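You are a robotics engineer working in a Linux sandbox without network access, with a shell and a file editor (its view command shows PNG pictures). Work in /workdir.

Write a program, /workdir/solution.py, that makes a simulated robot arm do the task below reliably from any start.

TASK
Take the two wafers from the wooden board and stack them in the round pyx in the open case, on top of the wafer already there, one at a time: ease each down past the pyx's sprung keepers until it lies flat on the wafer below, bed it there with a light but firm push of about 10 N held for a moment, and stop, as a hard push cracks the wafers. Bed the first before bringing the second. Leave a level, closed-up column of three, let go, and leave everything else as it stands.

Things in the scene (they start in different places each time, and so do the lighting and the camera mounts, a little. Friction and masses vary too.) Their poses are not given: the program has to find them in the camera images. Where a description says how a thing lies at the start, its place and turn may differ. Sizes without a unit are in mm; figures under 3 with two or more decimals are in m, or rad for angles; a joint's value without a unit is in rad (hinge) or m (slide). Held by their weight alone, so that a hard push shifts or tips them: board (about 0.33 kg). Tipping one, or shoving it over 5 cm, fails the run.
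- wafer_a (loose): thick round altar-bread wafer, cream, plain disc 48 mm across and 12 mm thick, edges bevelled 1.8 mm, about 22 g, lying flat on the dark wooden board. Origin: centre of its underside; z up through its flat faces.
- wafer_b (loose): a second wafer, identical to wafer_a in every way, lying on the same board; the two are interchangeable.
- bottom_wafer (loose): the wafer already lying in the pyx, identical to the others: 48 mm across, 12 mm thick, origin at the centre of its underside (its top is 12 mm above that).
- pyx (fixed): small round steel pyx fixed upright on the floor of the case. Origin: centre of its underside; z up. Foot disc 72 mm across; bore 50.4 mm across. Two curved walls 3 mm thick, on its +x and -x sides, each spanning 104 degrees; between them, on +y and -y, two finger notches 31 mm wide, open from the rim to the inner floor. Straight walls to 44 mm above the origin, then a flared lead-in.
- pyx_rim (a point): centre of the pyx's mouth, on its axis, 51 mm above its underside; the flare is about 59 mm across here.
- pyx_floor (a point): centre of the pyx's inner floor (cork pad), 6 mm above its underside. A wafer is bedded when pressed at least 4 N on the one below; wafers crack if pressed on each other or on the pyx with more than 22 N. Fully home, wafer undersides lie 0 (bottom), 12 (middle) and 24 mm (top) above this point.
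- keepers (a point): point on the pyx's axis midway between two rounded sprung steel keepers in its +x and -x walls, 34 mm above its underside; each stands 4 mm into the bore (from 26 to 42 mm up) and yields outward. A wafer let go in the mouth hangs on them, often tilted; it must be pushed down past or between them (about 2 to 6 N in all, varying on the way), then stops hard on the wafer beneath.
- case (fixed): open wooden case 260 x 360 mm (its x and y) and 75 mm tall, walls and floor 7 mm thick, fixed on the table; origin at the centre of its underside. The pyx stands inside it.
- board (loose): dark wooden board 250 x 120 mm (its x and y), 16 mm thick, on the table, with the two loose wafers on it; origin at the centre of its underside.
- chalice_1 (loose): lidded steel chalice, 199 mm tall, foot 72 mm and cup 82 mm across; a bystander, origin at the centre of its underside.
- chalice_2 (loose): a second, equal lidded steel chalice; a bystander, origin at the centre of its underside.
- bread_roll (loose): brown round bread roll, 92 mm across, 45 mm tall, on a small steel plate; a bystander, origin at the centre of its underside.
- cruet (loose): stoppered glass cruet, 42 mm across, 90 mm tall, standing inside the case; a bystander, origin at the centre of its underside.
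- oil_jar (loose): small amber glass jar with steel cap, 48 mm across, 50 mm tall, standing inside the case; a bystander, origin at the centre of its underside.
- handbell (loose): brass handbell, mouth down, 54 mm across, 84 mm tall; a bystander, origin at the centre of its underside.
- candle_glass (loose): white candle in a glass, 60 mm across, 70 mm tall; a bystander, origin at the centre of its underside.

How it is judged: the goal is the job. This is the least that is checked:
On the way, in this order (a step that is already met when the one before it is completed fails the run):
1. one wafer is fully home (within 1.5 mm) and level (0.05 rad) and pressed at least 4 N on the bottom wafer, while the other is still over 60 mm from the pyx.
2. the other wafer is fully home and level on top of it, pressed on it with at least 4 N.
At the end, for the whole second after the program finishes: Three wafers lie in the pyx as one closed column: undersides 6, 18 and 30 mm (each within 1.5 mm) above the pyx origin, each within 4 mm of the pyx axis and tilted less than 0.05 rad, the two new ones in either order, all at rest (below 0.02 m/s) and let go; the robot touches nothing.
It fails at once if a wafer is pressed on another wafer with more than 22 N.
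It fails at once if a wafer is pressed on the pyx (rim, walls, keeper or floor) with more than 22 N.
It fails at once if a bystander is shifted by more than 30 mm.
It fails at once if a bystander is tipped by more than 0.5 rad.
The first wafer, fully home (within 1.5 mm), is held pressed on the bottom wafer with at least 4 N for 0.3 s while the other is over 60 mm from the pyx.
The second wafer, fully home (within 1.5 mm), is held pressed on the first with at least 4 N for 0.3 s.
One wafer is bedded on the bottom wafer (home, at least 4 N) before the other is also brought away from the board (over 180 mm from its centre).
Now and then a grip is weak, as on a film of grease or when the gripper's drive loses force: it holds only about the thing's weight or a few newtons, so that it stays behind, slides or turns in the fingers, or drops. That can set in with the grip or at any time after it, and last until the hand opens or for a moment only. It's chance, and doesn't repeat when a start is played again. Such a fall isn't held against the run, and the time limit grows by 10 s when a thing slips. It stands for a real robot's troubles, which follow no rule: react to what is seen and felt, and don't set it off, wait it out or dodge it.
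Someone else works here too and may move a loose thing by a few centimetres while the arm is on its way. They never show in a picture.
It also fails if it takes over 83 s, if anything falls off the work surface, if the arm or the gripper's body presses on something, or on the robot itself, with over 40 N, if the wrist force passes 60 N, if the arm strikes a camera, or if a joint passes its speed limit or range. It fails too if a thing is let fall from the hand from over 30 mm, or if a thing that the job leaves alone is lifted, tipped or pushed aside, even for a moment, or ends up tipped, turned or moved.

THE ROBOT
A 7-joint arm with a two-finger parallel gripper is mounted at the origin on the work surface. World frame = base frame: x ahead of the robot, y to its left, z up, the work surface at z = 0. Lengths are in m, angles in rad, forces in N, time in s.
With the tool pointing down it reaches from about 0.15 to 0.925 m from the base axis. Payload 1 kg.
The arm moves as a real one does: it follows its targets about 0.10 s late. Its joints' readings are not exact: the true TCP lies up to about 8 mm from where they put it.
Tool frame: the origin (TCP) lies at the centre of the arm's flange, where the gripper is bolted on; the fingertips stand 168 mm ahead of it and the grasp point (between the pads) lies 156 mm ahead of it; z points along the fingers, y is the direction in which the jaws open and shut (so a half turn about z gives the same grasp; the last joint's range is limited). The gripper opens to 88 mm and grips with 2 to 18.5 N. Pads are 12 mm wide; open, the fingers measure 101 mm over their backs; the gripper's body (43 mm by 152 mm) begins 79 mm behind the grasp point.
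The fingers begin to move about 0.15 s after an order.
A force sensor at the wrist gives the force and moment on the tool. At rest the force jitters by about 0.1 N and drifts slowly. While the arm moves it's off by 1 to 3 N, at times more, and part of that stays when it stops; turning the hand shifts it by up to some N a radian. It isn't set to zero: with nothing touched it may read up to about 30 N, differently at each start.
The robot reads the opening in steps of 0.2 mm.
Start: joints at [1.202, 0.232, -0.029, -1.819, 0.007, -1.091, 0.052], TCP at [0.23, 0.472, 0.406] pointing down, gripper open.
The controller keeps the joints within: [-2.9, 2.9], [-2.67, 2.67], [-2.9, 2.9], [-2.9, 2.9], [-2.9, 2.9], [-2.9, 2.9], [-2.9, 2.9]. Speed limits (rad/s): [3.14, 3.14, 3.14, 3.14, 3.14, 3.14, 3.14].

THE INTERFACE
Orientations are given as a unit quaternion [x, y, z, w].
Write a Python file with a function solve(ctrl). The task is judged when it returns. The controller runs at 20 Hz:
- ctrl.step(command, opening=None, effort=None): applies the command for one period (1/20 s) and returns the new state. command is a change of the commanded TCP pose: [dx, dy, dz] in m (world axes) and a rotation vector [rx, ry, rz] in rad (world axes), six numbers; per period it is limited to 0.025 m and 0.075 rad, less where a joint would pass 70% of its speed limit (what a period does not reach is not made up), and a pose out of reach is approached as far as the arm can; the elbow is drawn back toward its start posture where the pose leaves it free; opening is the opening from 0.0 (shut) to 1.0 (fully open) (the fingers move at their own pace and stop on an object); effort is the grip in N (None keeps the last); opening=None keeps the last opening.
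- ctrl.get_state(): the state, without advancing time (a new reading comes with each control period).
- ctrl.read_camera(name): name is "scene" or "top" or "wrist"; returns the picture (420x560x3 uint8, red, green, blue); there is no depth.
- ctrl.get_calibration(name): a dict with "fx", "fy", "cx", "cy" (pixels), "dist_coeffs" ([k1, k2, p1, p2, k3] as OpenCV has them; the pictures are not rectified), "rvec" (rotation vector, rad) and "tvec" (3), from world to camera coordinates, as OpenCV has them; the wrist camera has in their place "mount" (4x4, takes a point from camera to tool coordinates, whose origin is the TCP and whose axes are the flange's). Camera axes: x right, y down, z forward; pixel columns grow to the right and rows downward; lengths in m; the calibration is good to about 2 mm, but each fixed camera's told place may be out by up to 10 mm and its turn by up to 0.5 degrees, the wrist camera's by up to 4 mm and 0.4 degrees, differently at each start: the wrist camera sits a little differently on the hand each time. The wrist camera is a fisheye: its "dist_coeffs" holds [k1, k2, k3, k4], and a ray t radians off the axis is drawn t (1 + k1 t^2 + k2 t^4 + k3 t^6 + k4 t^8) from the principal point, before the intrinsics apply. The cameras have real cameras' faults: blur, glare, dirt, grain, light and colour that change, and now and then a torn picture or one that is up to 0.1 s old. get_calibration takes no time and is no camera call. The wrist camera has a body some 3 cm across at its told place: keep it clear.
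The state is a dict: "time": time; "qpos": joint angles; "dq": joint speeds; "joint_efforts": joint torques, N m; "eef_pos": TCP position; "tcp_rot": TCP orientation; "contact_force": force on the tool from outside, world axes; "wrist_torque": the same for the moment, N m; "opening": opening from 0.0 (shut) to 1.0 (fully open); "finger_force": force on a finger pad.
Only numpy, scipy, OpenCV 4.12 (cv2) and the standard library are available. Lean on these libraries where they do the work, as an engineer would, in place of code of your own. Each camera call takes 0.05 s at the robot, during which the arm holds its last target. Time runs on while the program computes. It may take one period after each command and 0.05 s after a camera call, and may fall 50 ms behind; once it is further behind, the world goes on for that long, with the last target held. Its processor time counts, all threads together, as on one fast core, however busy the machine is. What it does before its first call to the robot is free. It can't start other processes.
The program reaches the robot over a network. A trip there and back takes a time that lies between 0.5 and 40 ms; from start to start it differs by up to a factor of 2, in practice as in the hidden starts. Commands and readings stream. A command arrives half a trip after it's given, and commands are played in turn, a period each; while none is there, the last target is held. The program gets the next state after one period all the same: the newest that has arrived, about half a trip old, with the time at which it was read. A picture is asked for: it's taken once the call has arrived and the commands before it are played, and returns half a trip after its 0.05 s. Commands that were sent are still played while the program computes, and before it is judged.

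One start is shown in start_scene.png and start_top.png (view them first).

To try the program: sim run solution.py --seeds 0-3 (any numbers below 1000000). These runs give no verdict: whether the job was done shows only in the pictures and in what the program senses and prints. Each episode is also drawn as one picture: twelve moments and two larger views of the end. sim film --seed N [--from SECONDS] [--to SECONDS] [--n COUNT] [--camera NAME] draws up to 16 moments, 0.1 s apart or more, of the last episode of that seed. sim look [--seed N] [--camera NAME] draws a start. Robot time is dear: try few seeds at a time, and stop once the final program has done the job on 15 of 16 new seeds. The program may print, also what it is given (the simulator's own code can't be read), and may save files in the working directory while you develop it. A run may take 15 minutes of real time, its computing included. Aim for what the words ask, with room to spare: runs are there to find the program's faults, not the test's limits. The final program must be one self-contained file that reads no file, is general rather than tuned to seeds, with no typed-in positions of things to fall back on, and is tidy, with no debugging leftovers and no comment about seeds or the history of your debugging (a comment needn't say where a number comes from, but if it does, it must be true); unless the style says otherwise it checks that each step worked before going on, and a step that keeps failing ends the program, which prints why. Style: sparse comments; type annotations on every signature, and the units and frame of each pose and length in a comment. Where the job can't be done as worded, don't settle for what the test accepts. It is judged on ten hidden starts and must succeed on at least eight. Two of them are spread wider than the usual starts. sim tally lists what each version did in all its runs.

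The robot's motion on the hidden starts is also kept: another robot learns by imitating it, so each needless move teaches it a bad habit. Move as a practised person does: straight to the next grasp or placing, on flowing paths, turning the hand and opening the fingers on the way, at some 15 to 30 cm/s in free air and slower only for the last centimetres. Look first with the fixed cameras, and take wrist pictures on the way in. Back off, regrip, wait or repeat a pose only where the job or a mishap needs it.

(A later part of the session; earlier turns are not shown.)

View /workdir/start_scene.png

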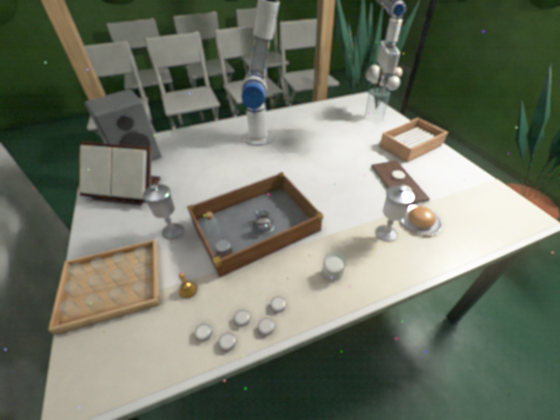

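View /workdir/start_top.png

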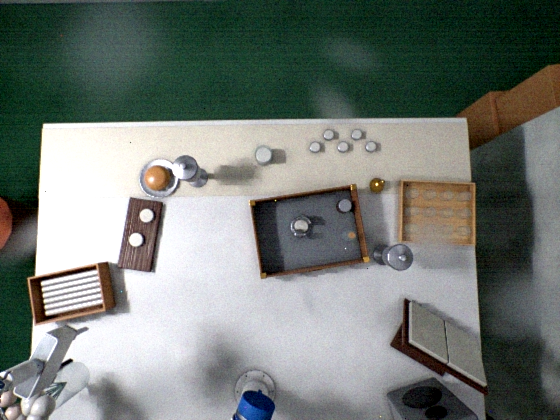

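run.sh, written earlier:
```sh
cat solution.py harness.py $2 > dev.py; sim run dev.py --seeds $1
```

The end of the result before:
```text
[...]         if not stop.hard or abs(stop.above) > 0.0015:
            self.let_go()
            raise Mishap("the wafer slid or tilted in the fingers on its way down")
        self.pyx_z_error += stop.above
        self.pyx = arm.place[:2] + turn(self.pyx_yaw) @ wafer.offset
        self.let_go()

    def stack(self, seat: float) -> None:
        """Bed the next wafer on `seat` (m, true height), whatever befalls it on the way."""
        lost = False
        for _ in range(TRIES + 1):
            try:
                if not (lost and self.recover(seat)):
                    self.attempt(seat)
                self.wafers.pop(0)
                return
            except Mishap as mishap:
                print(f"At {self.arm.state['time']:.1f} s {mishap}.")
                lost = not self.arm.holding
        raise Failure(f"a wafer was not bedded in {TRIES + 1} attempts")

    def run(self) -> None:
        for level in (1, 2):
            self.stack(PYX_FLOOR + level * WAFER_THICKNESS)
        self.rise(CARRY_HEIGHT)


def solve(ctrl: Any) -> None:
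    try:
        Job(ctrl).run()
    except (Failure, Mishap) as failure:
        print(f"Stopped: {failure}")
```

```bash
cd /workdir && wc -l solution.py && sed -n 1,460p solution.py
```

```bash
cd /workdir && sed -n 460,900p solution.py; cat run.sh harness.py f_drop.py
```

```text
954 solution.py
"""Stack the two wafers from the board in the pyx and bed each with a light push.

Lengths are in m, angles in rad, forces in N. Places are in the world frame unless a comment
says otherwise. A hand pose is [x, y, z, yaw]: the point between the fingertips as the arm
reports it, with the tool pointing down and its x axis at yaw from the world's.
"""
from __future__ import annotations

from dataclasses import dataclass, field, replace
from typing import Any

import cv2
import numpy as np
from scipy.ndimage import gaussian_filter1d, map_coordinates
from scipy.optimize import least_squares
from scipy.signal import fftconvolve
from scipy.spatial.transform import Rotation

Array = np.ndarray

# Things: sizes in m, heights in m above the work surface.
WAFER_RADIUS, WAFER_THICKNESS = 0.024, 0.012
BOARD_SIZE, BOARD_TOP = np.array([0.25, 0.12]), 0.016
CASE_SIZE, CASE_TOP, CASE_FLOOR = np.array([0.26, 0.36]), 0.075, 0.007
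PYX_FLOOR, PYX_RIM, PYX_RADIUS = CASE_FLOOR + 0.006, CASE_FLOOR + 0.051, 0.042
PYX_WALL = np.radians(52)  # half the angle that a wall spans
CHALICE_RADIUS, CHALICE_TOP = 0.041, 0.199
WORK_CENTRE, WORK_RADIUS = np.array([0.45, 0.0]), 0.66  # m, world: the area that is searched

# Hand: lengths in m.
TIP = 0.168  # from the TCP to the fingertips
STROKE = 0.088
GAP_OPEN, GAP_RELEASE, GAP_EMPTY = 0.068, 0.060, 0.040
GRIP_HEIGHT = 0.0035  # fingertips above the underside of a held wafer
GRIP_FORCE = 18.5
SAG = 0.008  # the hand hangs this much lower than reported, per m of reach
# Upright cylinders that cover the hand: x, y (tool frame), radius, underside above the tips.
HAND_SHAPE = np.array(
    [[0, y, 0.009, 0] for y in (-0.036, 0.036)]
    + [[0, y, 0.012, 0.04] for y in (-0.042, 0.042)]
    + [[0, y, 0.016, 0.075] for y in (-0.06, -0.04, 0.04, 0.06)]
    + [[0, y, 0.03, 0.091] for y in (-0.056, -0.028, 0, 0.028, 0.056)]
    + [[0.04, 0.005, 0.028, 0.128], [0.07, 0.01, 0.024, 0.128], [0, 0, 0.055, 0.15],
       [0, 0, WAFER_RADIUS, 0]])
# Outline of the open +y finger as the wrist camera sees it (m, tool frame); samples per side.
FINGER_OUTLINE = 1e-3 * np.array([[-4.5, 47, 120], [-4.5, 44.6, 120], [-4.5, 44.6, 167.5],
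                                  [5, 45, 167.5], [6, 46, 168], [6, 50.3, 168], [6, 52.6, 128]])
FINGER_SAMPLES = (2, 10, 3, 0, 3, 6)
PYX_SIGHT_BIAS = np.array([0.001, -0.0005])  # m, along the hand's yaw and to its left

# Motion.
PERIOD = 0.05  # s
CRUISE = 0.28  # m/s
ACCELERATION, BRAKING = 1.0, 0.5  # m/s^2
POSE_METRIC = np.array([1, 1, 1, 0.22])  # a turn of 1 rad counts as 0.22 m
CARRY_HEIGHT, HIGH_CARRY = 0.098, 0.125  # m, fingertips above the work surface
PICTURE_AGE = 0.06  # s, from the exposure to the state that follows the picture
BED_FORCE, BED_TIME = 10.0, 0.6  # N, s
OVERRUN = 0.004  # m, past the seat, at which a push is given up
JOLT = 10.0  # N, a sudden change of force that ends a free move
TRIES = 4


class Failure(Exception):
    """A step keeps failing."""


class Mishap(Exception):
    """Something went wrong that another attempt may mend."""


def turn(angle: float) -> Array:
    return np.array([[np.cos(angle), -np.sin(angle)], [np.sin(angle), np.cos(angle)]])


def half_turn(angle: Any) -> Any:
    """The equal angle, for a thing that looks the same after a half turn, within +-pi/2."""
    return (angle + np.pi / 2) % np.pi - np.pi / 2


def grid(half: int, step: float) -> Array:
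    """Offsets (m) of a square grid, shaped (row, column, xy)."""
    ticks = np.arange(-half, half + 1) * step
    return np.stack(np.meshgrid(ticks, ticks), -1)


def slopes(image: Array) -> tuple[Array, Array]:
    return cv2.Sobel(image, -1, 1, 0, scale=1 / 8), cv2.Sobel(image, -1, 0, 1, scale=1 / 8)


def peaks(score: Array, places: Array, count: int, apart: float) -> list[tuple[float, Array]]:
    """The best scores with their places (m), at least `apart` (m) from one another."""
    score, found = score.copy(), []
    for _ in range(count):
        best = np.unravel_index(score.argmax(), score.shape)
        found.append((float(score[best]), places[best]))
        score[np.linalg.norm(places - places[best], axis=-1) < apart] = -np.inf
    return found


class View:
    """A picture with its camera; rotation and shift (m) take world to camera coordinates."""

    def __init__(self, image: Array, calibration: dict, rotation: Array, shift: Array) -> None:
        self.image, self.rotation, self.shift = image, rotation, shift
        self.grey = cv2.transform(np.float32(image), np.full((1, 3), 1 / 3))
        self.tone = np.log(self.grey + 20)
        self.clear = np.ones_like(self.grey)  # 0 where the hand is in the picture
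        self.eye = -rotation.T @ shift  # m, world
        self.lens = cv2.fisheye if "mount" in calibration else cv2
        self.distortion = np.asarray(calibration["dist_coeffs"], float)
        self.matrix = np.array([[calibration["fx"], 0, calibration["cx"]],
                                [0, calibration["fy"], calibration["cy"]], [0, 0, 1]])

    def project(self, points: Array) -> Array:
        """Pixels of points (m, world)."""
        local = points.reshape(1, -1, 3) @ self.rotation.T + self.shift
        pixels = self.lens.projectPoints(local, np.zeros(3), np.zeros(3), self.matrix,
                                         self.distortion)[0]
        return pixels.reshape(*points.shape[:-1], 2)

    def plan(self, centre: Array, z: float, half: int, step: float, yaw: float = 0.0,
             layer: Array | None = None) -> Array:
        """The picture laid on the level z (m) at centre + grid(half, step), turned by yaw."""
        axes = np.vstack([turn(yaw) * step, [0, 0]])
        corner = np.r_[centre, z] - axes @ [half, half]
        warp = np.column_stack([self.rotation @ axes, self.rotation @ corner + self.shift])
        maps = self.lens.initUndistortRectifyMap(
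            self.matrix, self.distortion, np.linalg.inv(warp), np.eye(3),
            (2 * half + 1, 2 * half + 1), cv2.CV_32FC1)
        return cv2.remap(self.tone if layer is None else layer, *maps, cv2.INTER_LINEAR,
                         borderMode=cv2.BORDER_REPLICATE)


@dataclass
class Rectangle:
    centre: Array  # m, world
    yaw: float
    size: Array  # m, along its own x and y

    def depth(self, points: Array) -> Array:
        """How far (m) points lie inside; negative outside."""
        return (self.size / 2 - abs((points - self.centre) @ turn(self.yaw))).min(-1)

    def outline(self, count: int) -> Array:
        """Points (m, world) along the edge, `count` to a side."""
        corners = np.array([[1, 1], [-1, 1], [-1, -1], [1, -1]]) * self.size / 2
        points = np.linspace(corners, np.roll(corners, 1, 0), count, endpoint=False)
        return self.centre + points.reshape(-1, 2) @ turn(self.yaw).T


def match_rectangle(view: View, guess: Rectangle, z: float, half: int, step: float,
                    turns: Array) -> tuple[float, Rectangle]:
    """Best dark rectangle at height z (m) within grid(half, step), turned from the guess."""
    smooth, found = cv2.GaussianBlur(view.tone, (0, 0), 0.8), []
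    for yaw in guess.yaw + turns:
        plan = view.plan(guess.centre, z, half, step, yaw, smooth)
        gx, gy = (np.tanh(8 * g) for g in slopes(plan))
        for quarter, sides in enumerate((guess.size, guess.size[::-1])):
            a, b = np.round(sides / 2 / step).astype(int)
            ex, ey = cv2.blur(gx, (1, 2 * b - 1)), cv2.blur(gy, (2 * a - 1, 1))
            edges = np.array([-ex[b:-b, :-2 * a], ex[b:-b, 2 * a:],
                              -ey[:-2 * b, a:-a], ey[2 * b:, a:-a]])
            _, score, _, cell = cv2.minMaxLoc(edges.mean(0) + edges.min(0))
            centre = guess.centre + turn(yaw) @ (np.add(cell, (a, b)) - half) * step
            found.append((score, Rectangle(centre, half_turn(yaw + quarter * np.pi / 2),
                                           guess.size)))
    return max(found, key=lambda item: item[0])


def refine_rectangle(view: View, guess: Rectangle, z: float) -> tuple[float, Rectangle]:
    half = int((guess.size.max() / 2 + 0.05) / 0.004)
    return match_rectangle(view, guess, z, half, 0.004, np.linspace(-0.08, 0.08, 9))


def find_rectangle(view: View, size: Array, z: float) -> tuple[float, Rectangle]:
    """The dark rectangle of this size (m) at height z (m), anywhere within the arm's reach."""
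    anywhere = Rectangle(WORK_CENTRE, 0.0, size)
    _, rough = match_rectangle(view, anywhere, z, int(WORK_RADIUS / 0.0075), 0.0075,
                               np.arange(0, np.pi / 2, 0.07))
    return refine_rectangle(view, rough, z)


def disc_scores(view: View, centre: Array, z: float, half: int, step: float,
                radius: float) -> Array:
    """Contrast of a bright disc (m) at each cell of a plan, taken on its weaker sides."""
    plan, band = view.plan(centre, z, half, step), 0.007
    offsets = grid(int((radius + band) / step) + 1, step)
    beyond = np.linalg.norm(offsets, axis=-1) - radius
    bearing = np.arctan2(offsets[..., 1], offsets[..., 0])
    sectors = np.cos(bearing - np.arange(8)[:, None, None] * np.pi / 4) > np.cos(np.pi / 7)
    inner = sectors & (beyond < -0.15 * band) & (beyond > -1.2 * band)
    outer = sectors & (beyond > 0.15 * band) & (beyond < band)
    kernels = inner / inner.sum((1, 2), keepdims=True) - outer / outer.sum((1, 2), keepdims=True)
    contrast = fftconvolve(np.broadcast_to(plan, (8, *plan.shape)), np.float32(kernels), "same",
                           axes=(1, 2))
    return np.sort(contrast, axis=0)[:5].mean(0)


def ring_scores(view: View, centre: Array, z: float, half: int, step: float,
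                radius: float, grain: float = 0.02) -> Array:
    """Share of a circle (m) that runs along edges, light or dark, at each cell of a plan."""
    gx, gy = slopes(cv2.GaussianBlur(view.plan(centre, z, half, step), (0, 0), 0.7))
    weight = view.plan(centre, z, half, step, layer=view.clear) / (gx * gx + gy * gy + grain ** 2)
    offsets = grid(int(radius / step) + 3, step)
    ring = np.float32(np.exp(-((np.linalg.norm(offsets, axis=-1) - radius) / (0.9 * step)) ** 2))
    double = np.float32(2 * np.arctan2(offsets[..., 1], offsets[..., 0]))
    return (cv2.filter2D((gx * gx - gy * gy) * weight, -1, ring * np.cos(double))
            + cv2.filter2D(2 * gx * gy * weight, -1, ring * np.sin(double))) / ring.sum()


def find_discs(view: View, area: Rectangle, margin: float, z: float, radius: float,
               count: int, ring: float | None = None) -> list[tuple[float, Array]]:
    """Bright discs at height z, `margin` inside the area, perhaps within a ring (all in m)."""
    step = 0.002
    half = int(np.linalg.norm(area.size) / 2 / step) + 10
    places = area.centre + grid(half, step)
    score = disc_scores(view, area.centre, z, half, step, radius)
    if ring is not None:
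        score += 0.3 * ring_scores(view, area.centre, z + 0.005, half, step, ring)
    return peaks(np.where(area.depth(places) > margin, score, -1), places, count, 0.04)


def find_chalices(views: list[View], taken: list[Rectangle]) -> list[Array]:
    """Likely places (m, world) of the chalices, from the circles of foot and cup."""
    centre, half, step = WORK_CENTRE, int(WORK_RADIUS / 0.004), 0.004
    places, score = centre + grid(half, step), 0
    for view in views:
        rings = (ring_scores(view, centre, 0.165, half, step, CHALICE_RADIUS)
                 + ring_scores(view, centre, 0.004, half, step, 0.036))
        score = score + cv2.dilate(rings, np.ones((5, 5)))
    for area in taken:
        score[area.depth(places) > -0.02] = -1
    found = peaks(cv2.blur(score, (3, 3)), places, 4, 0.08)
    return [place for value, place in found if value > found[1][0] - 0.15]


def mount_error(view: View) -> Array:
    """The wrist camera's true less its told place (m, tool frame); the view is in that frame."""
    gradient = slopes(cv2.GaussianBlur(view.tone, (0, 0), 0.6))
    best = np.zeros(3)
    for step, half in ((0.001, 4), (0.00025, 4)):
        ticks = np.arange(-half, half + 1) * step
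        errors = best + np.stack(np.meshgrid(ticks, ticks, ticks[::2]), -1).reshape(-1, 3)
        score = -0.2 * ((errors * 1e3) ** 2).sum(1)
        for side in (1, -1):
            corners = view.project(FINGER_OUTLINE * [1, side, 1] - errors[:, None])
            for k, count in enumerate(FINGER_SAMPLES):
                along = corners[:, k + 1] - corners[:, k]
                share = np.arange(1, count + 1)[:, None] / (count + 1)
                u, v = np.moveaxis(corners[:, k, None] + share * along[:, None], -1, 0)
                gx, gy = (map_coordinates(g, [v, u], order=1) for g in gradient)
                outward = side * (gx * along[:, 1:] - gy * along[:, :1])
                score += np.arcsinh(16 * outward / np.hypot(*along.T)[:, None]).sum(1)
        best = errors[score.argmax()]
    return best


def fit_wafer(view: View, guess: Array, floor: float, reach: float, avoid: list[Array],
              pale: bool = False) -> Array | None:
    """Centre (m, world) of the wafer within `reach` (m) of the guess whose underside is at the
    height `floor` (m). On a pale ground only its shaded edge shows."""
    z, step = floor + WAFER_THICKNESS - 0.001, 0.002 if pale else 0.003
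    half = int((reach + 0.034) / step)
    places = guess + grid(half, step)
    away = np.linalg.norm(places - guess, axis=-1)
    area = (view, guess, z, half, step, WAFER_RADIUS)
    score = (ring_scores(*area, 0.008) / 2 if pale else disc_scores(*area)) * (1 - 3 * away)
    score[away > reach] = -1
    for other in avoid:
        score[np.linalg.norm(places - other, axis=-1) < 0.02] = -1
    strength, centre = peaks(score, places, 1, 0)[0]
    if strength < 0.1:
        return None
    bearings = np.arange(48) * np.pi / 24
    radii = np.arange(0.017, 0.031, 0.0002)
    rays = centre + np.c_[np.cos(bearings), np.sin(bearings)][:, None] * radii[:, None]
    pixels = view.project(np.dstack([rays, np.full(rays.shape[:2], z)]))
    profiles = map_coordinates(view.grey, [pixels[..., 1], pixels[..., 0]], order=1)
    edge = rays[np.arange(48), gaussian_filter1d(profiles, 5, order=1).argmin(1)] * 1e3  # mm
    side = (view.eye[:2] - centre) * 9 / (view.eye[2] - z)  # mm, where the lower edge appears
    facing = np.outer((edge - centre * 1e3) @ side > 0, side)

    def misfit(shape: Array) -> Array:
        """Errors (mm) of [x, y, radius (mm), share of the side that is as bright as the top]."""
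        gaps = np.linalg.norm(edge - shape[:2] - shape[3] * facing, axis=1) - shape[2]
        return np.r_[gaps, np.full(6, (shape[2] - 23.4) / 2), shape[3]]

    fit = least_squares(misfit, np.r_[centre * 1e3, 23.4, 0.2], loss="cauchy", f_scale=0.4,
                        bounds=([-np.inf, -np.inf, 20.5, 0], [np.inf, np.inf, 27.5, 1]), ftol=1e-3)
    if np.mean(abs(fit.fun[:48]) < 0.8) > 0.45:
        return fit.x[:2] * 1e-3
    return centre if pale else None


def pyx_edges() -> tuple[Array, Array, Array, Array]:
    """Short edges of the pyx: middles and spans (m, pyx frame), weights, which are the wafer's."""
    def arc(radius: float, z: float, spread: float, count: int) -> Array:
        angles = np.linspace(-spread, spread, count + 1)
        return np.c_[radius * np.cos(angles), radius * np.sin(angles), np.full(count + 1, z)]

    def end(angle: float, radii: list[float], heights: list[float]) -> Array:
        return np.c_[np.outer(radii, [np.cos(angle), np.sin(angle)]), heights]

    # In mm: the bottom wafer, the foot, the rim, a keeper's back, the ends of a wall.
    lines = [(arc(23.3, 17.5, np.pi / 2, 16), 1.0), (arc(36.5, 3, np.pi / 2, 20), 0.7),
             (arc(32.7, 51, PYX_WALL, 12), 1.0),
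             (np.linspace([41.5, -11, 36], [41.5, 11, 36], 6), 2.0)]
    for angle in (PYX_WALL, -PYX_WALL):
        lines += [(end(angle, [25.2] * 5, [12, 20, 28, 36, 44]), 1.5),
                  (end(angle, [25.2, 27.3, 29.5, 32.5], [44, 47.5, 51, 51]), 2.2),
                  (end(angle, [28.2] * 5 + [30.3, 32.5], [12, 20, 28, 36, 44, 47.5, 51]), 1.2)]
    middles = np.vstack([(line[1:] + line[:-1]) / 2 for line, _ in lines]) * 1e-3
    spans = np.vstack([np.diff(line, axis=0) for line, _ in lines]) * 1e-3
    weights = np.concatenate([np.full(len(line) - 1, weight) for line, weight in lines])
    on_wafer = np.arange(len(weights)) < len(lines[0][0]) - 1
    return (np.vstack([middles, middles * [-1, -1, 1]]), np.vstack([spans, spans * [-1, -1, 1]]),
            np.tile(weights, 2), np.tile(on_wafer, 2))


class PyxSight:
    """Matches the pyx's visible edges to one wrist picture."""

    MIDDLES, SPANS, WEIGHTS, ON_WAFER = pyx_edges()
    YAWS = np.arange(-12, 12) * np.pi / 24
    DIRECTIONS = 24
    SHIFTS = grid(14, 0.002)  # m, of the pyx from the guess
    HALF, STEP, LEVEL = 75, 0.001, 0.033  # the plan: cells, m per cell, m above the pyx's base

    def __init__(self, view: View, guess: Array, base: float) -> None:
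        """Score each yaw and shift of a pyx near the guess (m, world) at height `base` (m)."""
        self.origin, self.eye = guess, view.eye - np.r_[guess, base]
        area = (guess, base + self.LEVEL, self.HALF, self.STEP)
        gx, gy = slopes(cv2.GaussianBlur(view.plan(*area), (0, 0), 0.7))
        size = np.hypot(gx, gy)
        local = cv2.GaussianBlur(size, (0, 0), 3) + 2 * np.median(size) + 0.003
        gain = view.plan(*area, layer=view.clear) / local
        # One plan per direction of an edge, stacked: how well the picture runs that way.
        along = np.float32(np.arange(self.DIRECTIONS) * 2 * np.pi / self.DIRECTIONS)[:, None, None]
        cos, sin = np.cos(along), np.sin(along)
        across, lengthwise = (gy * cos - gx * sin) * gain, abs(gx * cos + gy * sin) * gain
        self.responses = np.vstack([*(abs(across) - lengthwise), *(across - lengthwise)])
        # The dilation allows for the error in where the moving camera was.
        self.scores = np.array([
            cv2.dilate(self.match(guess, yaw, self.SHIFTS, cv2.INTER_NEAREST), None)
            for yaw in self.YAWS])

    def seen(self, eye: Array) -> Array:
        """Which edges the walls, keepers and wafer leave in sight of the eye (m, pyx frame)."""
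        z, start = np.arange(0.009, 0.052, 0.003), self.MIDDLES[:, :, None]
        share = (z - start[:, 2]) / (eye[2] - start[:, 2])
        x, y = (abs(start[:, k] + share * (eye[k] - start[:, k])) for k in (0, 1))
        radius = np.hypot(x, y)
        wall = ((abs(radius - np.interp(z, [0.044, 0.051], [0.0267, 0.031])) < 0.0014)
                & (y < x * np.tan(PYX_WALL - 0.03)))
        keeper = (y < 0.009) & (abs(x - 0.031) < 0.009) & (abs(z - 0.034) < 0.003)
        wafer = (radius < 0.023) & (z < 0.017)
        return ~((wall | keeper | wafer) & (z > start[:, 2] + 0.003)).any(1)

    def match(self, centre: Array, yaw: float, shifts: Array,
              sampling: int = cv2.INTER_LINEAR) -> Array:
        """Scores of the pyx at this yaw and at centre + a grid of shifts (m, world)."""
        rotation, offset = np.eye(3), np.r_[centre - self.origin, 0]
        rotation[:2, :2] = turn(yaw)
        seen = self.seen((self.eye - offset) @ rotation)
        ends = (self.MIDDLES[seen] + np.multiply.outer([-0.5, 0.5], self.SPANS[seen]))
        ends = ends @ rotation.T + offset - self.eye
        scale = (self.LEVEL - self.eye[2]) / ends[..., 2:] / self.STEP
        cells = ends[..., :2] * scale + self.eye[:2] / self.STEP + self.HALF
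        dx, dy = (cells[1] - cells[0]).T
        plans = np.round(np.arctan2(dy, dx) / (2 * np.pi) * self.DIRECTIONS) % self.DIRECTIONS
        rows = (plans + self.DIRECTIONS * self.ON_WAFER[seen]) * (2 * self.HALF + 1)
        u, v = (np.float32(np.clip(cells.mean(0)[:, k] + np.outer(ticks, scale.mean(0)),
                                   0, 2 * self.HALF))
                for k, ticks in enumerate((shifts[0, :, 0], shifts[:, 0, 1])))
        found = cv2.remap(self.responses, np.tile(u, (len(v), 1)),
                          np.repeat(v + np.float32(rows), len(u), 0), sampling)
        return (found @ np.float32(self.WEIGHTS[seen] * np.hypot(dx, dy))).reshape(len(v), len(u))

    def centre(self, near: Array, yaw: float) -> Array:
        """The best centre (m, world) for this yaw within a few mm of `near`."""
        shifts = grid(12, 0.0004)
        return near + peaks(self.match(near, yaw, shifts), shifts, 1, 0)[0][1]


def fit_pyx(sights: list[PyxSight], blocked: list[float]) -> tuple[Array, float, bool]:
    """Centre (m, world) and yaw of the pyx, and whether the sights agree clearly on them.
    Yaws near the blocked ones, which have been tried, count for less."""
    scores = sum(sight.scores for sight in sights)
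    for yaw in blocked:
        scores[abs(half_turn(PyxSight.YAWS - yaw)) < 0.3] *= 0.8
    best = np.unravel_index(scores.argmax(), scores.shape)
    near, rough = sights[0].origin + PyxSight.SHIFTS[best[1:]], PyxSight.YAWS[best[0]]
    yaw = max(rough + np.linspace(-0.1, 0.1, 7), key=lambda yaw: sum(
        sight.match(near, yaw, grid(4, 0.001)).max() for sight in sights[-2:]))
    earlier, centre = (sight.centre(near, yaw) for sight in sights[-2:])
    rival = scores[abs(half_turn(PyxSight.YAWS - rough)) > 0.3].max()
    return centre, yaw, np.linalg.norm(centre - earlier) < 0.003 and rival < 0.93 * scores.max()


def clearance(poses: Array, obstacles: Array) -> float:
    """Least gap (m) from the hand at these poses to cylinders [x, y, radius, top] (m, world)."""
    cos, sin = np.cos(poses[:, 3:]), np.sin(poses[:, 3:])
    x = poses[:, :1] + cos * HAND_SHAPE[:, 0] + sin * HAND_SHAPE[:, 1]
    y = poses[:, 1:2] + sin * HAND_SHAPE[:, 0] - cos * HAND_SHAPE[:, 1]
    beside = (np.hypot(x[..., None] - obstacles[:, 0], y[..., None] - obstacles[:, 1])
              - HAND_SHAPE[:, 2:3] - obstacles[:, 2])
    above = (poses[:, 2:3] + HAND_SHAPE[:, 3])[..., None] - obstacles[:, 3]
    return float(np.maximum(beside, 2 * above).min())


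class Arm:
    """Smooth motion of the downward-pointing hand, its force sense and its cameras."""

    def __init__(self, ctrl: Any) -> None:
        self.ctrl = ctrl
        self.state = ctrl.get_state()
        self.history = [self.state]
        self.rotation = Rotation.from_quat(self.state["tcp_rot"])
        heading = self.rotation.apply([1, 0, 0])
        self.target = np.r_[self.place, np.arctan2(heading[1], heading[0])]  # hand pose
        self.velocity = np.zeros(4)
        self.gap = STROKE  # m, ordered opening
        self.holding = False
        self.eased_at = 0.0  # s, when a load was last taken off
        self.force_zero = np.zeros(3)
        self.mount_error = np.zeros(3)  # m, tool frame

    @property
    def place(self) -> Array:
        """Measured place (m, world) of the fingertips."""
        return np.asarray(self.state["eef_pos"]) - [0, 0, TIP]

    @property
    def force(self) -> Array:
        return np.asarray(self.state["contact_force"]) - self.force_zero

    @property
    def opening(self) -> float:
        """Measured gap (m) between the pads."""
        return self.state["opening"] * STROKE

    def zero_force(self) -> None:
        self.force_zero = np.median([s["contact_force"] for s in self.history[-3:]], axis=0)

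    def step(self, velocity: Array) -> None:
        """Move the hand pose for one period at this velocity (m/s and rad/s, world)."""
        self.velocity = velocity
        self.target = self.target + velocity * PERIOD
        rotation = Rotation.from_euler("xz", [np.pi, self.target[3]])
        command = np.r_[velocity[:3] * PERIOD, (rotation * self.rotation.inv()).as_rotvec()]
        self.rotation = rotation
        self.state = self.ctrl.step(command, self.gap / STROKE, GRIP_FORCE)
        self.history.append(self.state)
        if self.holding and self.opening < GAP_EMPTY:
            self.holding = False
            raise Mishap("the wafer left the fingers")

    def rest(self, seconds: float) -> None:
        for _ in range(round(seconds / PERIOD)):
```

```text
        for _ in range(round(seconds / PERIOD)):
            self.step(np.zeros(4))

    def glide(self, goal: Array, until: float = 0.0, speed: float = CRUISE) -> None:
        """Head for a hand pose; return, still moving, once it is within `until` (m)."""
        while True:
            way = (goal - self.target) * POSE_METRIC
            distance = np.linalg.norm(way)
            if distance <= max(until, 2e-4):
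                return
            pace = min(speed, np.sqrt(2 * BRAKING * distance), distance / (1.5 * PERIOD))
            change = way / distance * pace - self.velocity * POSE_METRIC
            change *= min(1, ACCELERATION * PERIOD / max(np.linalg.norm(change), 1e-9))
            self.step(self.velocity + change / POSE_METRIC)
            jolt = np.subtract(self.state["contact_force"], self.history[-6:][0]["contact_force"])
            if self.state["time"] > self.eased_at + 0.5 and np.linalg.norm(jolt) > JOLT:
                self.back_off()
                raise Mishap("the hand ran into something")

    def ease(self, lift: float) -> None:
        """Take the load off: put the target `lift` (m) above where the hand is."""
        self.step(np.r_[0, 0, (self.place[2] + lift - self.target[2]) / PERIOD, 0])
        self.velocity, self.eased_at = np.zeros(4), self.state["time"]

    def back_off(self) -> None:
        """Put the target back where the hand was just before it met something."""
        before = np.asarray(self.history[-4:][0]["eef_pos"]) - [0, 0, TIP]
        for share in (0.5, 1.0):
            self.step(np.r_[share * (before - self.target[:3]) / PERIOD, 0])
        self.velocity, self.eased_at = np.zeros(4), self.state["time"]

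    def brake(self) -> None:
        while (pace := np.linalg.norm(self.velocity * POSE_METRIC)) > 1e-9:
            self.step(self.velocity * max(0, 1 - ACCELERATION * PERIOD / pace))

    def still_picture(self, name: str) -> Array:
        """The median of three pictures, which is rid of a torn one and of some grain."""
        a, b, c = (self.ctrl.read_camera(name) for _ in range(3))
        return np.maximum(np.minimum(a, b), np.minimum(np.maximum(a, b), c))

    def fixed_view(self, name: str, image: Array) -> View:
        calibration = self.ctrl.get_calibration(name)
        rotation = Rotation.from_rotvec(calibration["rvec"]).as_matrix()
        return View(image, calibration, rotation, np.asarray(calibration["tvec"], float))

    def mounted_view(self, image: Array, tcp: Array, axes: Array) -> View:
        """A wrist picture taken with the TCP at this place (m) and with these axes."""
        calibration = self.ctrl.get_calibration("wrist")
        mount = np.asarray(calibration["mount"])
        rotation = (axes @ mount[:3, :3]).T
        eye = tcp + axes @ (mount[:3, 3] + self.mount_error)
        return View(image, calibration, rotation, -rotation @ eye)

    def tool_view(self, image: Array, upright: bool = False) -> View:
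        """A wrist picture in the tool frame or, if upright, as from the hand pose [0, 0, 0, 0]."""
        if upright:
            return self.mounted_view(image, np.array([0, 0, TIP]), np.diag([1.0, -1.0, -1.0]))
        return self.mounted_view(image, np.zeros(3), np.eye(3))

    def wrist_view(self) -> View:
        image = self.ctrl.read_camera("wrist")
        self.state = self.ctrl.get_state()
        self.history.append(self.state)
        recent = self.history[-6:]
        times = [s["time"] for s in recent]
        shares = np.array([np.interp(times[-1] - PICTURE_AGE, times, row)
                           for row in np.eye(len(recent))])
        axes = Rotation.from_quat([s["tcp_rot"] for s in recent]).mean(shares).as_matrix()
        view = self.mounted_view(image, shares @ [s["eef_pos"] for s in recent], axes)
        self.mask_hand(view)
        return view

    def mask_hand(self, view: View) -> None:
        finger = np.array([[x, self.opening / 2 + y, z]  # m, tool frame
                           for z, wide, back in ((0.171, 0.008, 0.008), (0.12, 0.01, 0.014),
                                                 (0.09, 0.012, 0.025))
                           for x in (-wide, wide) for y in (-0.002, back)])
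        body = np.array([[0.022, y, z] for y in np.linspace(-0.08, 0.08, 9) for z in (0.03, 0.08)])
        wafer = np.array([[0.028 * np.cos(a), 0.028 * np.sin(a), z]
                          for a in np.arange(16) * np.pi / 8 for z in (0.16, 0.17)])
        camera = self.tool_view(view.image)
        for part in [finger, finger * [1, -1, 1], body] + [wafer] * self.holding:
            cv2.fillConvexPoly(view.clear, cv2.convexHull(np.int32(camera.project(part))), 0)


@dataclass
class Wafer:
    centre: Array  # m, world
    floor: float = BOARD_TOP  # m, height of what it lies on
    offset: Array = field(default_factory=lambda: np.zeros(2))  # m, off the tool axis when held
    grip: float = GRIP_HEIGHT  # m, fingertips above its underside when held
    regripped: bool = False


@dataclass
class Stop:
    """How a push into the pyx ended."""

    above: float  # m, above the height it should stop at
    hard: bool  # it stopped dead and took the bedding force for the whole hold


class Job:
    def __init__(self, ctrl: Any) -> None:
        self.arm = Arm(ctrl)
        self.z_error = 0.0  # m, reported less true height of the fingertips, apart from the sag
        self.pyx_z_error = 0.0  # m, what adds to it at the pyx
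        self.board_felt = False
        self.pyx_known = False
        self.blocked_yaws: list[float] = []  # hand yaws at which the pyx's rim stopped the hand
        self.bystanders: list[Array] = []  # m, world; listed once a wafer has gone astray
        self.survey()

    def survey(self) -> None:
        arm = self.arm
        for _ in range(TRIES):
            self.first_top = top = arm.fixed_view("top", arm.still_picture("top"))
            board_score, self.board = find_rectangle(top, BOARD_SIZE, BOARD_TOP)
            case_score, self.case = find_rectangle(top, CASE_SIZE, CASE_TOP)
            wafers = find_discs(top, self.board, 0.01, BOARD_TOP + 0.011, 0.0235, 2)
            pyx = find_discs(top, self.case, 0.068, PYX_FLOOR + 0.012, 0.022, 1, ring=0.035)[0]
            if min(board_score, case_score) > 0.4 and wafers[1][0] > 0.06 and pyx[0] > 0.1:
                break
        else:
            raise Failure("the board, its two wafers and the pyx were not all seen")
        self.pyx, self.pyx_yaw = pyx[1], self.case.yaw  # m and rad, world
        self.wafers = sorted((Wafer(place) for _, place in wafers),
                             key=lambda wafer: np.linalg.norm(wafer.centre - arm.place[:2]))
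        scene = arm.fixed_view("scene", arm.ctrl.read_camera("scene"))
        self.chalices = find_chalices([top, scene], [self.board, self.case])
        arm.mount_error = mount_error(arm.tool_view(arm.still_picture("wrist")))

    def reported(self, place: Array, height: float) -> float:
        """The arm's reading (m) for a true height (m) at this place (m, world)."""
        return height + self.z_error + SAG * float(np.linalg.norm(place))

    def pose(self, place: Array, height: float, yaw: float) -> Array:
        """Hand pose that puts the fingertips at this place and true height (m, world)."""
        return np.r_[place, self.reported(place, height), yaw]

    def rise(self, height: float, until: float = 0.0) -> None:
        """Go straight up to a true height (m), returning `until` (m) short of it."""
        here = self.arm.target
        if here[2] < self.reported(here[:2], height):
            self.arm.glide(self.pose(here[:2], height, here[3]), until)

    def chalice_cylinders(self) -> Array:
        """[x, y, radius, top] (m, world), padded for the fixed cameras' error."""
        return np.array([[*place, CHALICE_RADIUS + 0.02, CHALICE_TOP + 0.005]
                         for place in self.chalices])

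    def grasp_yaw(self, wafer: Wafer) -> float:
        """The yaw nearest the pyx's that leaves room around the hand."""
        obstacles = np.vstack(
            [self.chalice_cylinders(), [*self.pyx, PYX_RADIUS, PYX_RIM]]
            + [[*place, 0.004, CASE_TOP] for place in self.case.outline(24)]
            + [[*other.centre, WAFER_RADIUS, other.floor + 0.012] for other in self.wafers[1:]]
            + [[*place, 0.035, 0.07] for place in self.bystanders])

        def cost(yaw: float) -> float:
            room = clearance(np.r_[wafer.centre, wafer.floor, yaw][None], obstacles)
            fingers = wafer.centre + np.outer([-0.04, 0.04], turn(yaw)[:, 1])
            on_board = self.board.depth(fingers)
            astride = -on_board.min() if wafer.floor == BOARD_TOP else 4 * (on_board.max() + 0.02)
            return (abs(yaw - self.pyx_yaw) + 0.2 * abs(yaw - self.arm.target[3])
                    + 150 * max(0, 0.018 - room) + 30 * max(0, astride))

        return min(self.pyx_yaw + np.linspace(-1.6, 1.6, 33), key=cost)

    def travel(self, goal: Array, until: float) -> None:
        """Rise and cross to within `until` (m) of a hand pose, bowing around any chalice."""
        arm, start, routes = self.arm, self.arm.target, []
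        middle = (start + goal) / 2
        inward = -middle[:2] / np.linalg.norm(middle[:2])
        for height in (CARRY_HEIGHT, HIGH_CARRY):
            for bow in (0, 0.05, 0.1, 0.15):
                z = self.reported(middle[:2], height)
                route = [np.r_[start[:2], max(z, start[2]), start[3]],
                         np.r_[middle[:2] + bow * inward, max(z, middle[2]), middle[3]], goal]
                poses = np.vstack([np.linspace(a, b, 6) for a, b in zip(route, route[1:])])
                room = clearance(poses, self.chalice_cylinders())
                routes.append((height + bow + 10 * max(0, 0.02 - room), route))
        above, via, _ = min(routes, key=lambda item: item[0])[1]
        near_wall = self.case.depth(start[:2]) > -0.11
        arm.glide(above, 0.02 if near_wall else 0.04)
        arm.glide(via, max(0.05, until - np.linalg.norm((goal - via) * POSE_METRIC)))
        arm.glide(goal, until)

    def sight_wafer(self, wafer: Wafer, view: View) -> bool:
        """Correct the wafer's place from a wrist picture."""
        others = [other.centre for other in self.wafers if other is not wafer]
        found = fit_wafer(view, wafer.centre, self.reported(wafer.centre, wafer.floor), 0.07,
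                          others, pale=wafer.floor == 0)
        if found is not None:
            wafer.centre = found
        return found is not None

    def reach(self, wafer: Wafer) -> float | None:
        """Bring the open fingers just above the wafer, by sight. Returns the hand's yaw."""
        arm = self.arm
        yaw = self.grasp_yaw(wafer)
        arm.gap = GAP_OPEN
        self.travel(self.pose(wafer.centre, CARRY_HEIGHT, yaw), 0.06)
        view = arm.wrist_view()
        for each in self.wafers:
            self.sight_wafer(each, view)
        yaw = self.grasp_yaw(wafer)
        near_wall = self.case.depth(wafer.centre) > -0.08
        arm.glide(self.pose(wafer.centre, CARRY_HEIGHT - 0.01, yaw), 0.008 if near_wall else 0.03)
        for until, speed in [(0.022, 0.16), (0.004, 0.09)] + [(0.001, 0.09)] * TRIES:
            aim = wafer.centre
            arm.glide(self.pose(aim, wafer.floor + 0.02, yaw), until, speed)
            seen = self.sight_wafer(wafer, arm.wrist_view())
            moved = np.linalg.norm(wafer.centre - aim)
            if seen and moved < 0.0025 and until < 0.01:
                return yaw
            if moved > 0.012:
                yaw = self.grasp_yaw(wafer)
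        return None

    def feel_floor(self, wafer: Wafer) -> bool:
        """Touch down beside the wafer to learn the height of what it lies on."""
        arm = self.arm
        for count in range(48):
            drift = np.clip(4 * (wafer.centre - arm.target[:2]), -0.01, 0.01)
            arm.step(np.r_[drift, -0.013, 0])
            if count == 2:
                arm.zero_force()
            if count > 2 and arm.force[2] > 3:
                error = arm.place[2] - self.reported(wafer.centre, wafer.floor)
                arm.ease(GRIP_HEIGHT)
                if not self.board_felt and abs(error) < 0.009:
                    self.z_error, self.board_felt = self.z_error + error, True
                    return True
                return abs(error) < 0.004
        return False

    def pick(self, wafer: Wafer) -> bool:
        arm = self.arm
        yaw = self.reach(wafer)
        if yaw is None:
            return False
        if not self.board_felt or wafer.floor != BOARD_TOP:
            if wafer.floor == BOARD_TOP:
                arm.glide(self.pose(wafer.centre, BOARD_TOP + 0.005, yaw), 0.002, 0.05)
            if not self.feel_floor(wafer):
                return False
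        arm.glide(self.pose(wafer.centre, wafer.floor + GRIP_HEIGHT, yaw), 0, 0.06)
        arm.gap = 0.0
        for _ in range(20):
            arm.rest(PERIOD)
            gaps = [state["opening"] * STROKE for state in arm.history[-2:]]
            if max(gaps) < 2 * WAFER_RADIUS + 0.002 and np.ptp(gaps) < 0.001:
                break
        wafer.grip = arm.place[2] - self.reported(wafer.centre, wafer.floor)
        arm.holding = abs(arm.opening - 2 * WAFER_RADIUS) < 0.004
        return arm.holding

    def sits_level(self, wafer: Wafer, view: View) -> bool:
        """Check that the held wafer has not turned, and note where it is between the fingers."""
        for _ in range(3):
            in_hand = self.arm.tool_view(view.image, upright=True)
            found = fit_wafer(in_hand, np.zeros(2), -wafer.grip, 0.009, [])
            if found is not None:
                # The grasp was centred by sight, so a small offset is half noise.
                wafer.offset = found * [0.5 if abs(found[0]) < 0.002 else 1, 1]
                return True
            view = self.arm.wrist_view()
        return False

    def sight_pyx(self) -> View:
        """Sweep in with the wrist camera passing over the pyx, and fit its place and turn."""
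        arm = self.arm
        lookout = self.pose(self.pyx - turn(self.pyx_yaw) @ [0.055, 0], CARRY_HEIGHT - 0.008,
                            self.pyx_yaw)
        self.travel(lookout, 0.06)
        sights = []
        for until, speed in [(0.06, CRUISE), (0.02, 0.14)] + [(0.002, 0.08)] * TRIES:
            arm.glide(lookout, until, speed)
            view = arm.wrist_view()
            sights.append(PyxSight(view, self.pyx, self.reported(self.pyx, CASE_FLOOR)))
            if until < 0.01:
                centre, yaw, sure = fit_pyx(sights, self.blocked_yaws)
                if sure:
                    break
        self.pyx = centre - turn(lookout[3]) @ PYX_SIGHT_BIAS
        self.pyx_yaw = self.case.yaw + half_turn(yaw - self.case.yaw)
        self.pyx_known = True
        return view

    def carry(self, wafer: Wafer) -> bool:
        """Bring the held wafer over the pyx's mouth, with the fingers over the notches."""
        arm = self.arm
        if self.pyx_known:
            self.travel(self.pose(self.pyx, CARRY_HEIGHT - 0.005, self.pyx_yaw), 0.055)
            view, height, until = arm.wrist_view(), CARRY_HEIGHT - 0.012, 0.025
        else:
            view, height, until = self.sight_pyx(), PYX_RIM + 0.02, 0.012
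        if not self.sits_level(wafer, view) and not wafer.regripped:
            return False
        place = self.pyx - turn(self.pyx_yaw) @ wafer.offset
        arm.glide(self.pose(place, height, self.pyx_yaw), until)
        arm.glide(self.pose(place, PYX_RIM + GRIP_HEIGHT + 0.004, self.pyx_yaw), 0, 0.1)
        return True

    def push(self, height: float, mouth: float = np.inf) -> Stop:
        """Sink the fingertips toward a true height (m), yielding sideways; bed what stops them.
        A stop more than `mouth` (m) above that height is the rim, and is not pressed on."""
        arm = self.arm
        arm.rest(0.1)
        arm.zero_force()
        seat = self.reported(arm.place[:2], height) + self.pyx_z_error
        slow_below, loaded_at = seat + 0.0035, arm.place[2]
        held, forces = 0.0, [0.0, 0.0]
        for _ in range(round(8 / PERIOD)):
            force, z = arm.force, arm.place[2]
            if z < seat - OVERRUN or held >= BED_TIME or (z > seat + mouth and force[2] > 7):
                break
            short = BED_FORCE - force[2] - (force[2] - forces[-2])  # N, a moment from now
            forces.append(force[2])
            if force[2] < 0.55 * BED_FORCE:
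                loaded_at = z
            if z < slow_below:
                sink = min(short * (0.0007 if short > 5 else 0.0004), 0.007)
            else:
                sink = np.clip(0.003 * (BED_FORCE - force[2]), 0, 0.016)
            if force[2] > (1.3 if z < slow_below else 0.75) * BED_FORCE:
                # A stop met at speed: give back part of the target's lead on the hand.
                sink = min(sink, 0.4 * (arm.target[2] - z) / PERIOD)
                slow_below = max(slow_below, z + 0.001)
            side = np.linalg.norm(force[:2])
            yielding = (0.003 if force[2] < 0.6 * BED_FORCE else 0.001) * max(0, side - 0.8)
            arm.step(np.r_[force[:2] * min(yielding, 0.01) / max(side, 1e-6), -sink, 0])
            still = abs(arm.state["eef_pos"][2] - arm.history[-5]["eef_pos"][2]) < 0.0003
            held = held + PERIOD if still and force[2] > 0.8 * BED_FORCE else 0.0
        above = arm.place[2] - seat
        hard = held >= BED_TIME and loaded_at - arm.place[2] < 0.0009
        arm.ease(0)
        return Stop(above, hard)

    def let_go(self) -> None:
        arm = self.arm
        arm.holding, arm.gap = False, GAP_RELEASE
        for _ in range(20):
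            arm.rest(PERIOD)
            if arm.opening > 2 * WAFER_RADIUS + 0.004:
                return
        raise Failure("the fingers do not open")

    def set_down(self, wafer: Wafer) -> None:
        """Lay a wafer that has turned in the fingers back where it was picked up."""
        yaw = self.grasp_yaw(wafer)
        self.travel(self.pose(wafer.centre, CARRY_HEIGHT, yaw), 0.01)
        self.arm.glide(self.pose(wafer.centre, wafer.floor + 0.03, yaw), 0, 0.15)
        self.push(wafer.floor + GRIP_HEIGHT + 0.003)
        self.let_go()
        wafer.regripped = True

    def press_home(self, seat: float) -> bool:
        """Bed a wafer left in the pyx on `seat` (m, true height) with the shut fingertips.
        False if they find no wafer there."""
        arm = self.arm
        for aside in (0.0, 0.008, -0.008):
            self.rise(PYX_RIM + 0.022, 0.003)
            arm.gap = 0.0
            place = self.pyx + turn(self.pyx_yaw) @ [aside, 0]
            arm.glide(self.pose(place, PYX_RIM + 0.022, self.pyx_yaw))
            for _ in range(20):
                if arm.opening > 0.004:
                    arm.rest(PERIOD)
            arm.glide(self.pose(place, PYX_RIM + 0.014, self.pyx_yaw), 0, 0.05)
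            stop = self.push(seat + WAFER_THICKNESS)
            if stop.above < -OVERRUN:
                return False
            if stop.hard and stop.above < (0.003 if len(self.wafers) == 2 else 0.0018):
                self.pyx_z_error += stop.above
                return True
        raise Failure("a wafer stays proud in the pyx under the bedding push")

    def note_bystanders(self) -> None:
        """List the round things that stood off the board at the start."""
        half, step = int(WORK_RADIUS / 0.003), 0.003
        places = WORK_CENTRE + grid(half, step)
        score = np.max([ring_scores(self.first_top, WORK_CENTRE, 0.05, half, step, radius)
                        for radius in (0.019, 0.024, 0.029)], axis=0)
        score[(self.board.depth(places) > -0.02)
              | (np.linalg.norm(places - self.pyx, axis=-1) < 0.06)] = 0
        self.bystanders = [place for value, place in peaks(score, places, 16, 0.04) if value > 0.6]

    def spot_wafer(self, around: Array, reach: float, least: float) -> Wafer | None:
        """The stray wafer within `reach` (m) of a place (m, world), if it scores `least`."""
        view, step = self.arm.wrist_view(), 0.002
        score, board = refine_rectangle(view, self.board, self.reported(around, BOARD_TOP))
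        if score > 1.0:
            self.board = board
        score, case = refine_rectangle(view, self.case, self.reported(around, CASE_TOP))
        if score > 1.0:
            self.case = case
        half = int(reach / step)
        places = around + grid(half, step)
        floors = np.where(self.board.depth(places) > 0, BOARD_TOP,
                          np.where(self.case.depth(places) > 0, CASE_FLOOR, 0.0))
        scores = np.zeros(floors.shape)
        for floor in np.unique(floors):
            area = (around, self.reported(around, floor + 0.011), half, step, WAFER_RADIUS)
            level = ring_scores(view, *area, 0.008)
            if floor > 0:
                level += np.clip(2 * disc_scores(view, *area) - 0.3, -0.5, 0.2)
            scores = np.where(floors == floor, level, scores)
        scores -= 0.5 * np.linalg.norm(places - around, axis=-1)
        higher = places + (view.eye[:2] - places) * 0.04 / view.eye[2]
        for thing in self.bystanders + self.chalices:
            scores[np.linalg.norm(higher - thing, axis=-1) < 0.05] = -1
        for thing in [self.pyx] + [wafer.centre for wafer in self.wafers[1:]]:
            scores[np.linalg.norm(places - thing, axis=-1) < 0.04] = -1
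        best = np.unravel_index(scores.argmax(), scores.shape)
        return Wafer(places[best], float(floors[best])) if scores[best] > least else None

    def recover(self, seat: float) -> bool:
        """Find the wafer that is not in the fingers. True if it was in the pyx and is bedded."""
        arm = self.arm
        lost_at = np.asarray(arm.history[-3]["eef_pos"])[:2]
        to_pyx = np.linalg.norm(lost_at - self.pyx) if self.pyx_known else np.inf
        arm.brake()
        if to_pyx < 0.008 and self.press_home(seat):
            return True
        arm.gap = GAP_OPEN
        self.rise(CARRY_HEIGHT - 0.008)
        if not self.bystanders:
            self.note_bystanders()
        arm.rest(0.3)
        found = self.spot_wafer(lost_at, 0.2, 0.6)
        if found is None and 0.008 <= to_pyx < 0.06 and self.press_home(seat):
            return True
        arm.gap = GAP_OPEN
        high = CHALICE_TOP + 0.015
        for place, height, reach in ((lost_at, CARRY_HEIGHT, 0.2), (lost_at, high, 0.28),
                                     (self.board.centre, high, 0.24),
                                     (self.case.centre, high, 0.22)):
            if found is None:
                yaw = np.arctan2(place[1], place[0])
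cat solution.py harness.py $2 > dev.py; sim run dev.py --seeds $1

# ---------------- development harness ----------------
import pickle, os, time, traceback
_solve = solve
_jobs = []
_init = Job.__init__
def _i(self, ctrl):
    _jobs.append(self); _init(self, ctrl)
Job.__init__ = _i
class Spy:
    def __init__(s, c):
        s.c = c; s.log = []; s.pics = []; s.ev = []; s.phase = ''; s.fault = {}
    def get_state(s): return s.c.get_state()
    def get_calibration(s, n): return s.c.get_calibration(n)
    def step(s, cmd, o=None, e=None):
        j = _jobs[-1]
        o, e = FAULT(s, j, o, e)
        st = s.c.step(cmd, o, e); s.log.append((j.arm.target.copy(), st, s.phase, j.arm.force_zero)); return st
    def read_camera(s, n):
        a = s.c.get_state(); im = s.c.read_camera(n); j = _jobs[-1]
        s.pics.append(dict(n=n, im=im, s0=a, s1=s.c.get_state(), hist=list(j.arm.history[-5:]), phase=s.phase, dz=j.z_error+SAG*np.linalg.norm(j.arm.place[:2]), pyx=getattr(j, 'pyx', None), w=[(w.centre.copy(), w.floor) for w in getattr(j, 'wafers', [])]))
        return im
def FAULT(s, j, o, e): return o, e
def solve(ctrl):
    spy = Spy(ctrl)
    def wrap(name):
        f = getattr(Job, name); f = getattr(f, 'orig', f)
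        def g(self, *a, **k):
            old = spy.phase; spy.phase = name; t0 = ctrl.get_state()['time']; r = 'EXC'
            try:
                q = f(self, *a, **k); r = None if isinstance(q, View) else ('%.1f%s' % (q.above * 1e3, 'H' if q.hard else 's') if isinstance(q, Stop) else q); return q
            finally:
                spy.phase = old
                spy.ev.append(dict(name=name, t0=t0, t1=ctrl.get_state()['time'], r=r, pyx=self.pyx.copy(), yaw=self.pyx_yaw, place=self.arm.place, dz=self.z_error+SAG*np.linalg.norm(self.arm.place[:2]), off=self.wafers[0].offset if self.wafers else None))
        g.orig = f; setattr(Job, name, g)
    for n in ('pick', 'sight_pyx', 'carry', 'push', 'let_go', 'feel_floor', 'recover', 'press_home', 'set_down'):
        if hasattr(Job, n): wrap(n)
    try: _solve(spy)
    except Exception: print(traceback.format_exc())
    j = _jobs[-1]
    print(' '.join('%s@%.1f%s' % (e['name'], e['t1'], '' if e['r'] is None and e['name'] != 'push' else '=%s' % (round(e['r'] * 1e3, 1) if isinstance(e['r'], float) else e['r'])) for e in spy.ev if e['name'] not in ('let_go', 'feel_floor')))
    key = '%.4f_%.4f' % tuple(ctrl.get_calibration('top')['tvec'][:2]); print('log', key, 'zerr %.1f' % (j.z_error * 1e3), 'weak', [round(l[1]['time'], 1) for l in spy.log if 0.5 < l[1]['finger_force'] < 14 and l[2] != 'pick' and l[1]['opening'] > .4][::10], 'off', [(e['off'] * 1e3).round(1).tolist() for e in spy.ev if e['name'] == 'carry'])
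    os.makedirs('logs', exist_ok=True)
    pickle.dump(dict(log=spy.log, pics=spy.pics, ev=spy.ev, cal={n: ctrl.get_calibration(n) for n in ('top', 'scene', 'wrist')}, mount=j.arm.mount_error, case=(j.case.centre, j.case.yaw), board=(j.board.centre, j.board.yaw), chal=j.chalices), open('logs/%s%s.pkl' % (key, TAG), 'wb'))
TAG = ''
TAG='_drop'
def FAULT(s,j,o,e):
    a=j.arm; f=s.fault; n=len(j.wafers); mode=MODES[2-n] if n else None
    if n not in f and a.holding:
        dc=j.case.depth(a.place[:2]); db=j.board.depth(a.place[:2]); dp=np.linalg.norm(a.place[:2]-j.pyx); z=a.place[2]
        if (mode=='table' and db<0.05 and z>.07 and np.linalg.norm(a.velocity[:2])>.2) or (mode=='case' and dc>-0.02) or (mode=='stay') or (mode=='mouth' and s.phase=='push') or (mode=='wall' and dc>-.07) or (mode=='near' and dp<.05) or (mode=='weak' and s.phase=='push'):
            f[n]=a.state['time']; print('inject',mode,round(f[n],2))
    if n in f and mode=='weak':
        if a.holding and n+10 not in f: return o,2.0
        f[n+10]=1
    elif n in f and a.state['time']<f[n]+(.3 if mode=='stay' else .12): return .62,e
    return o,e
```

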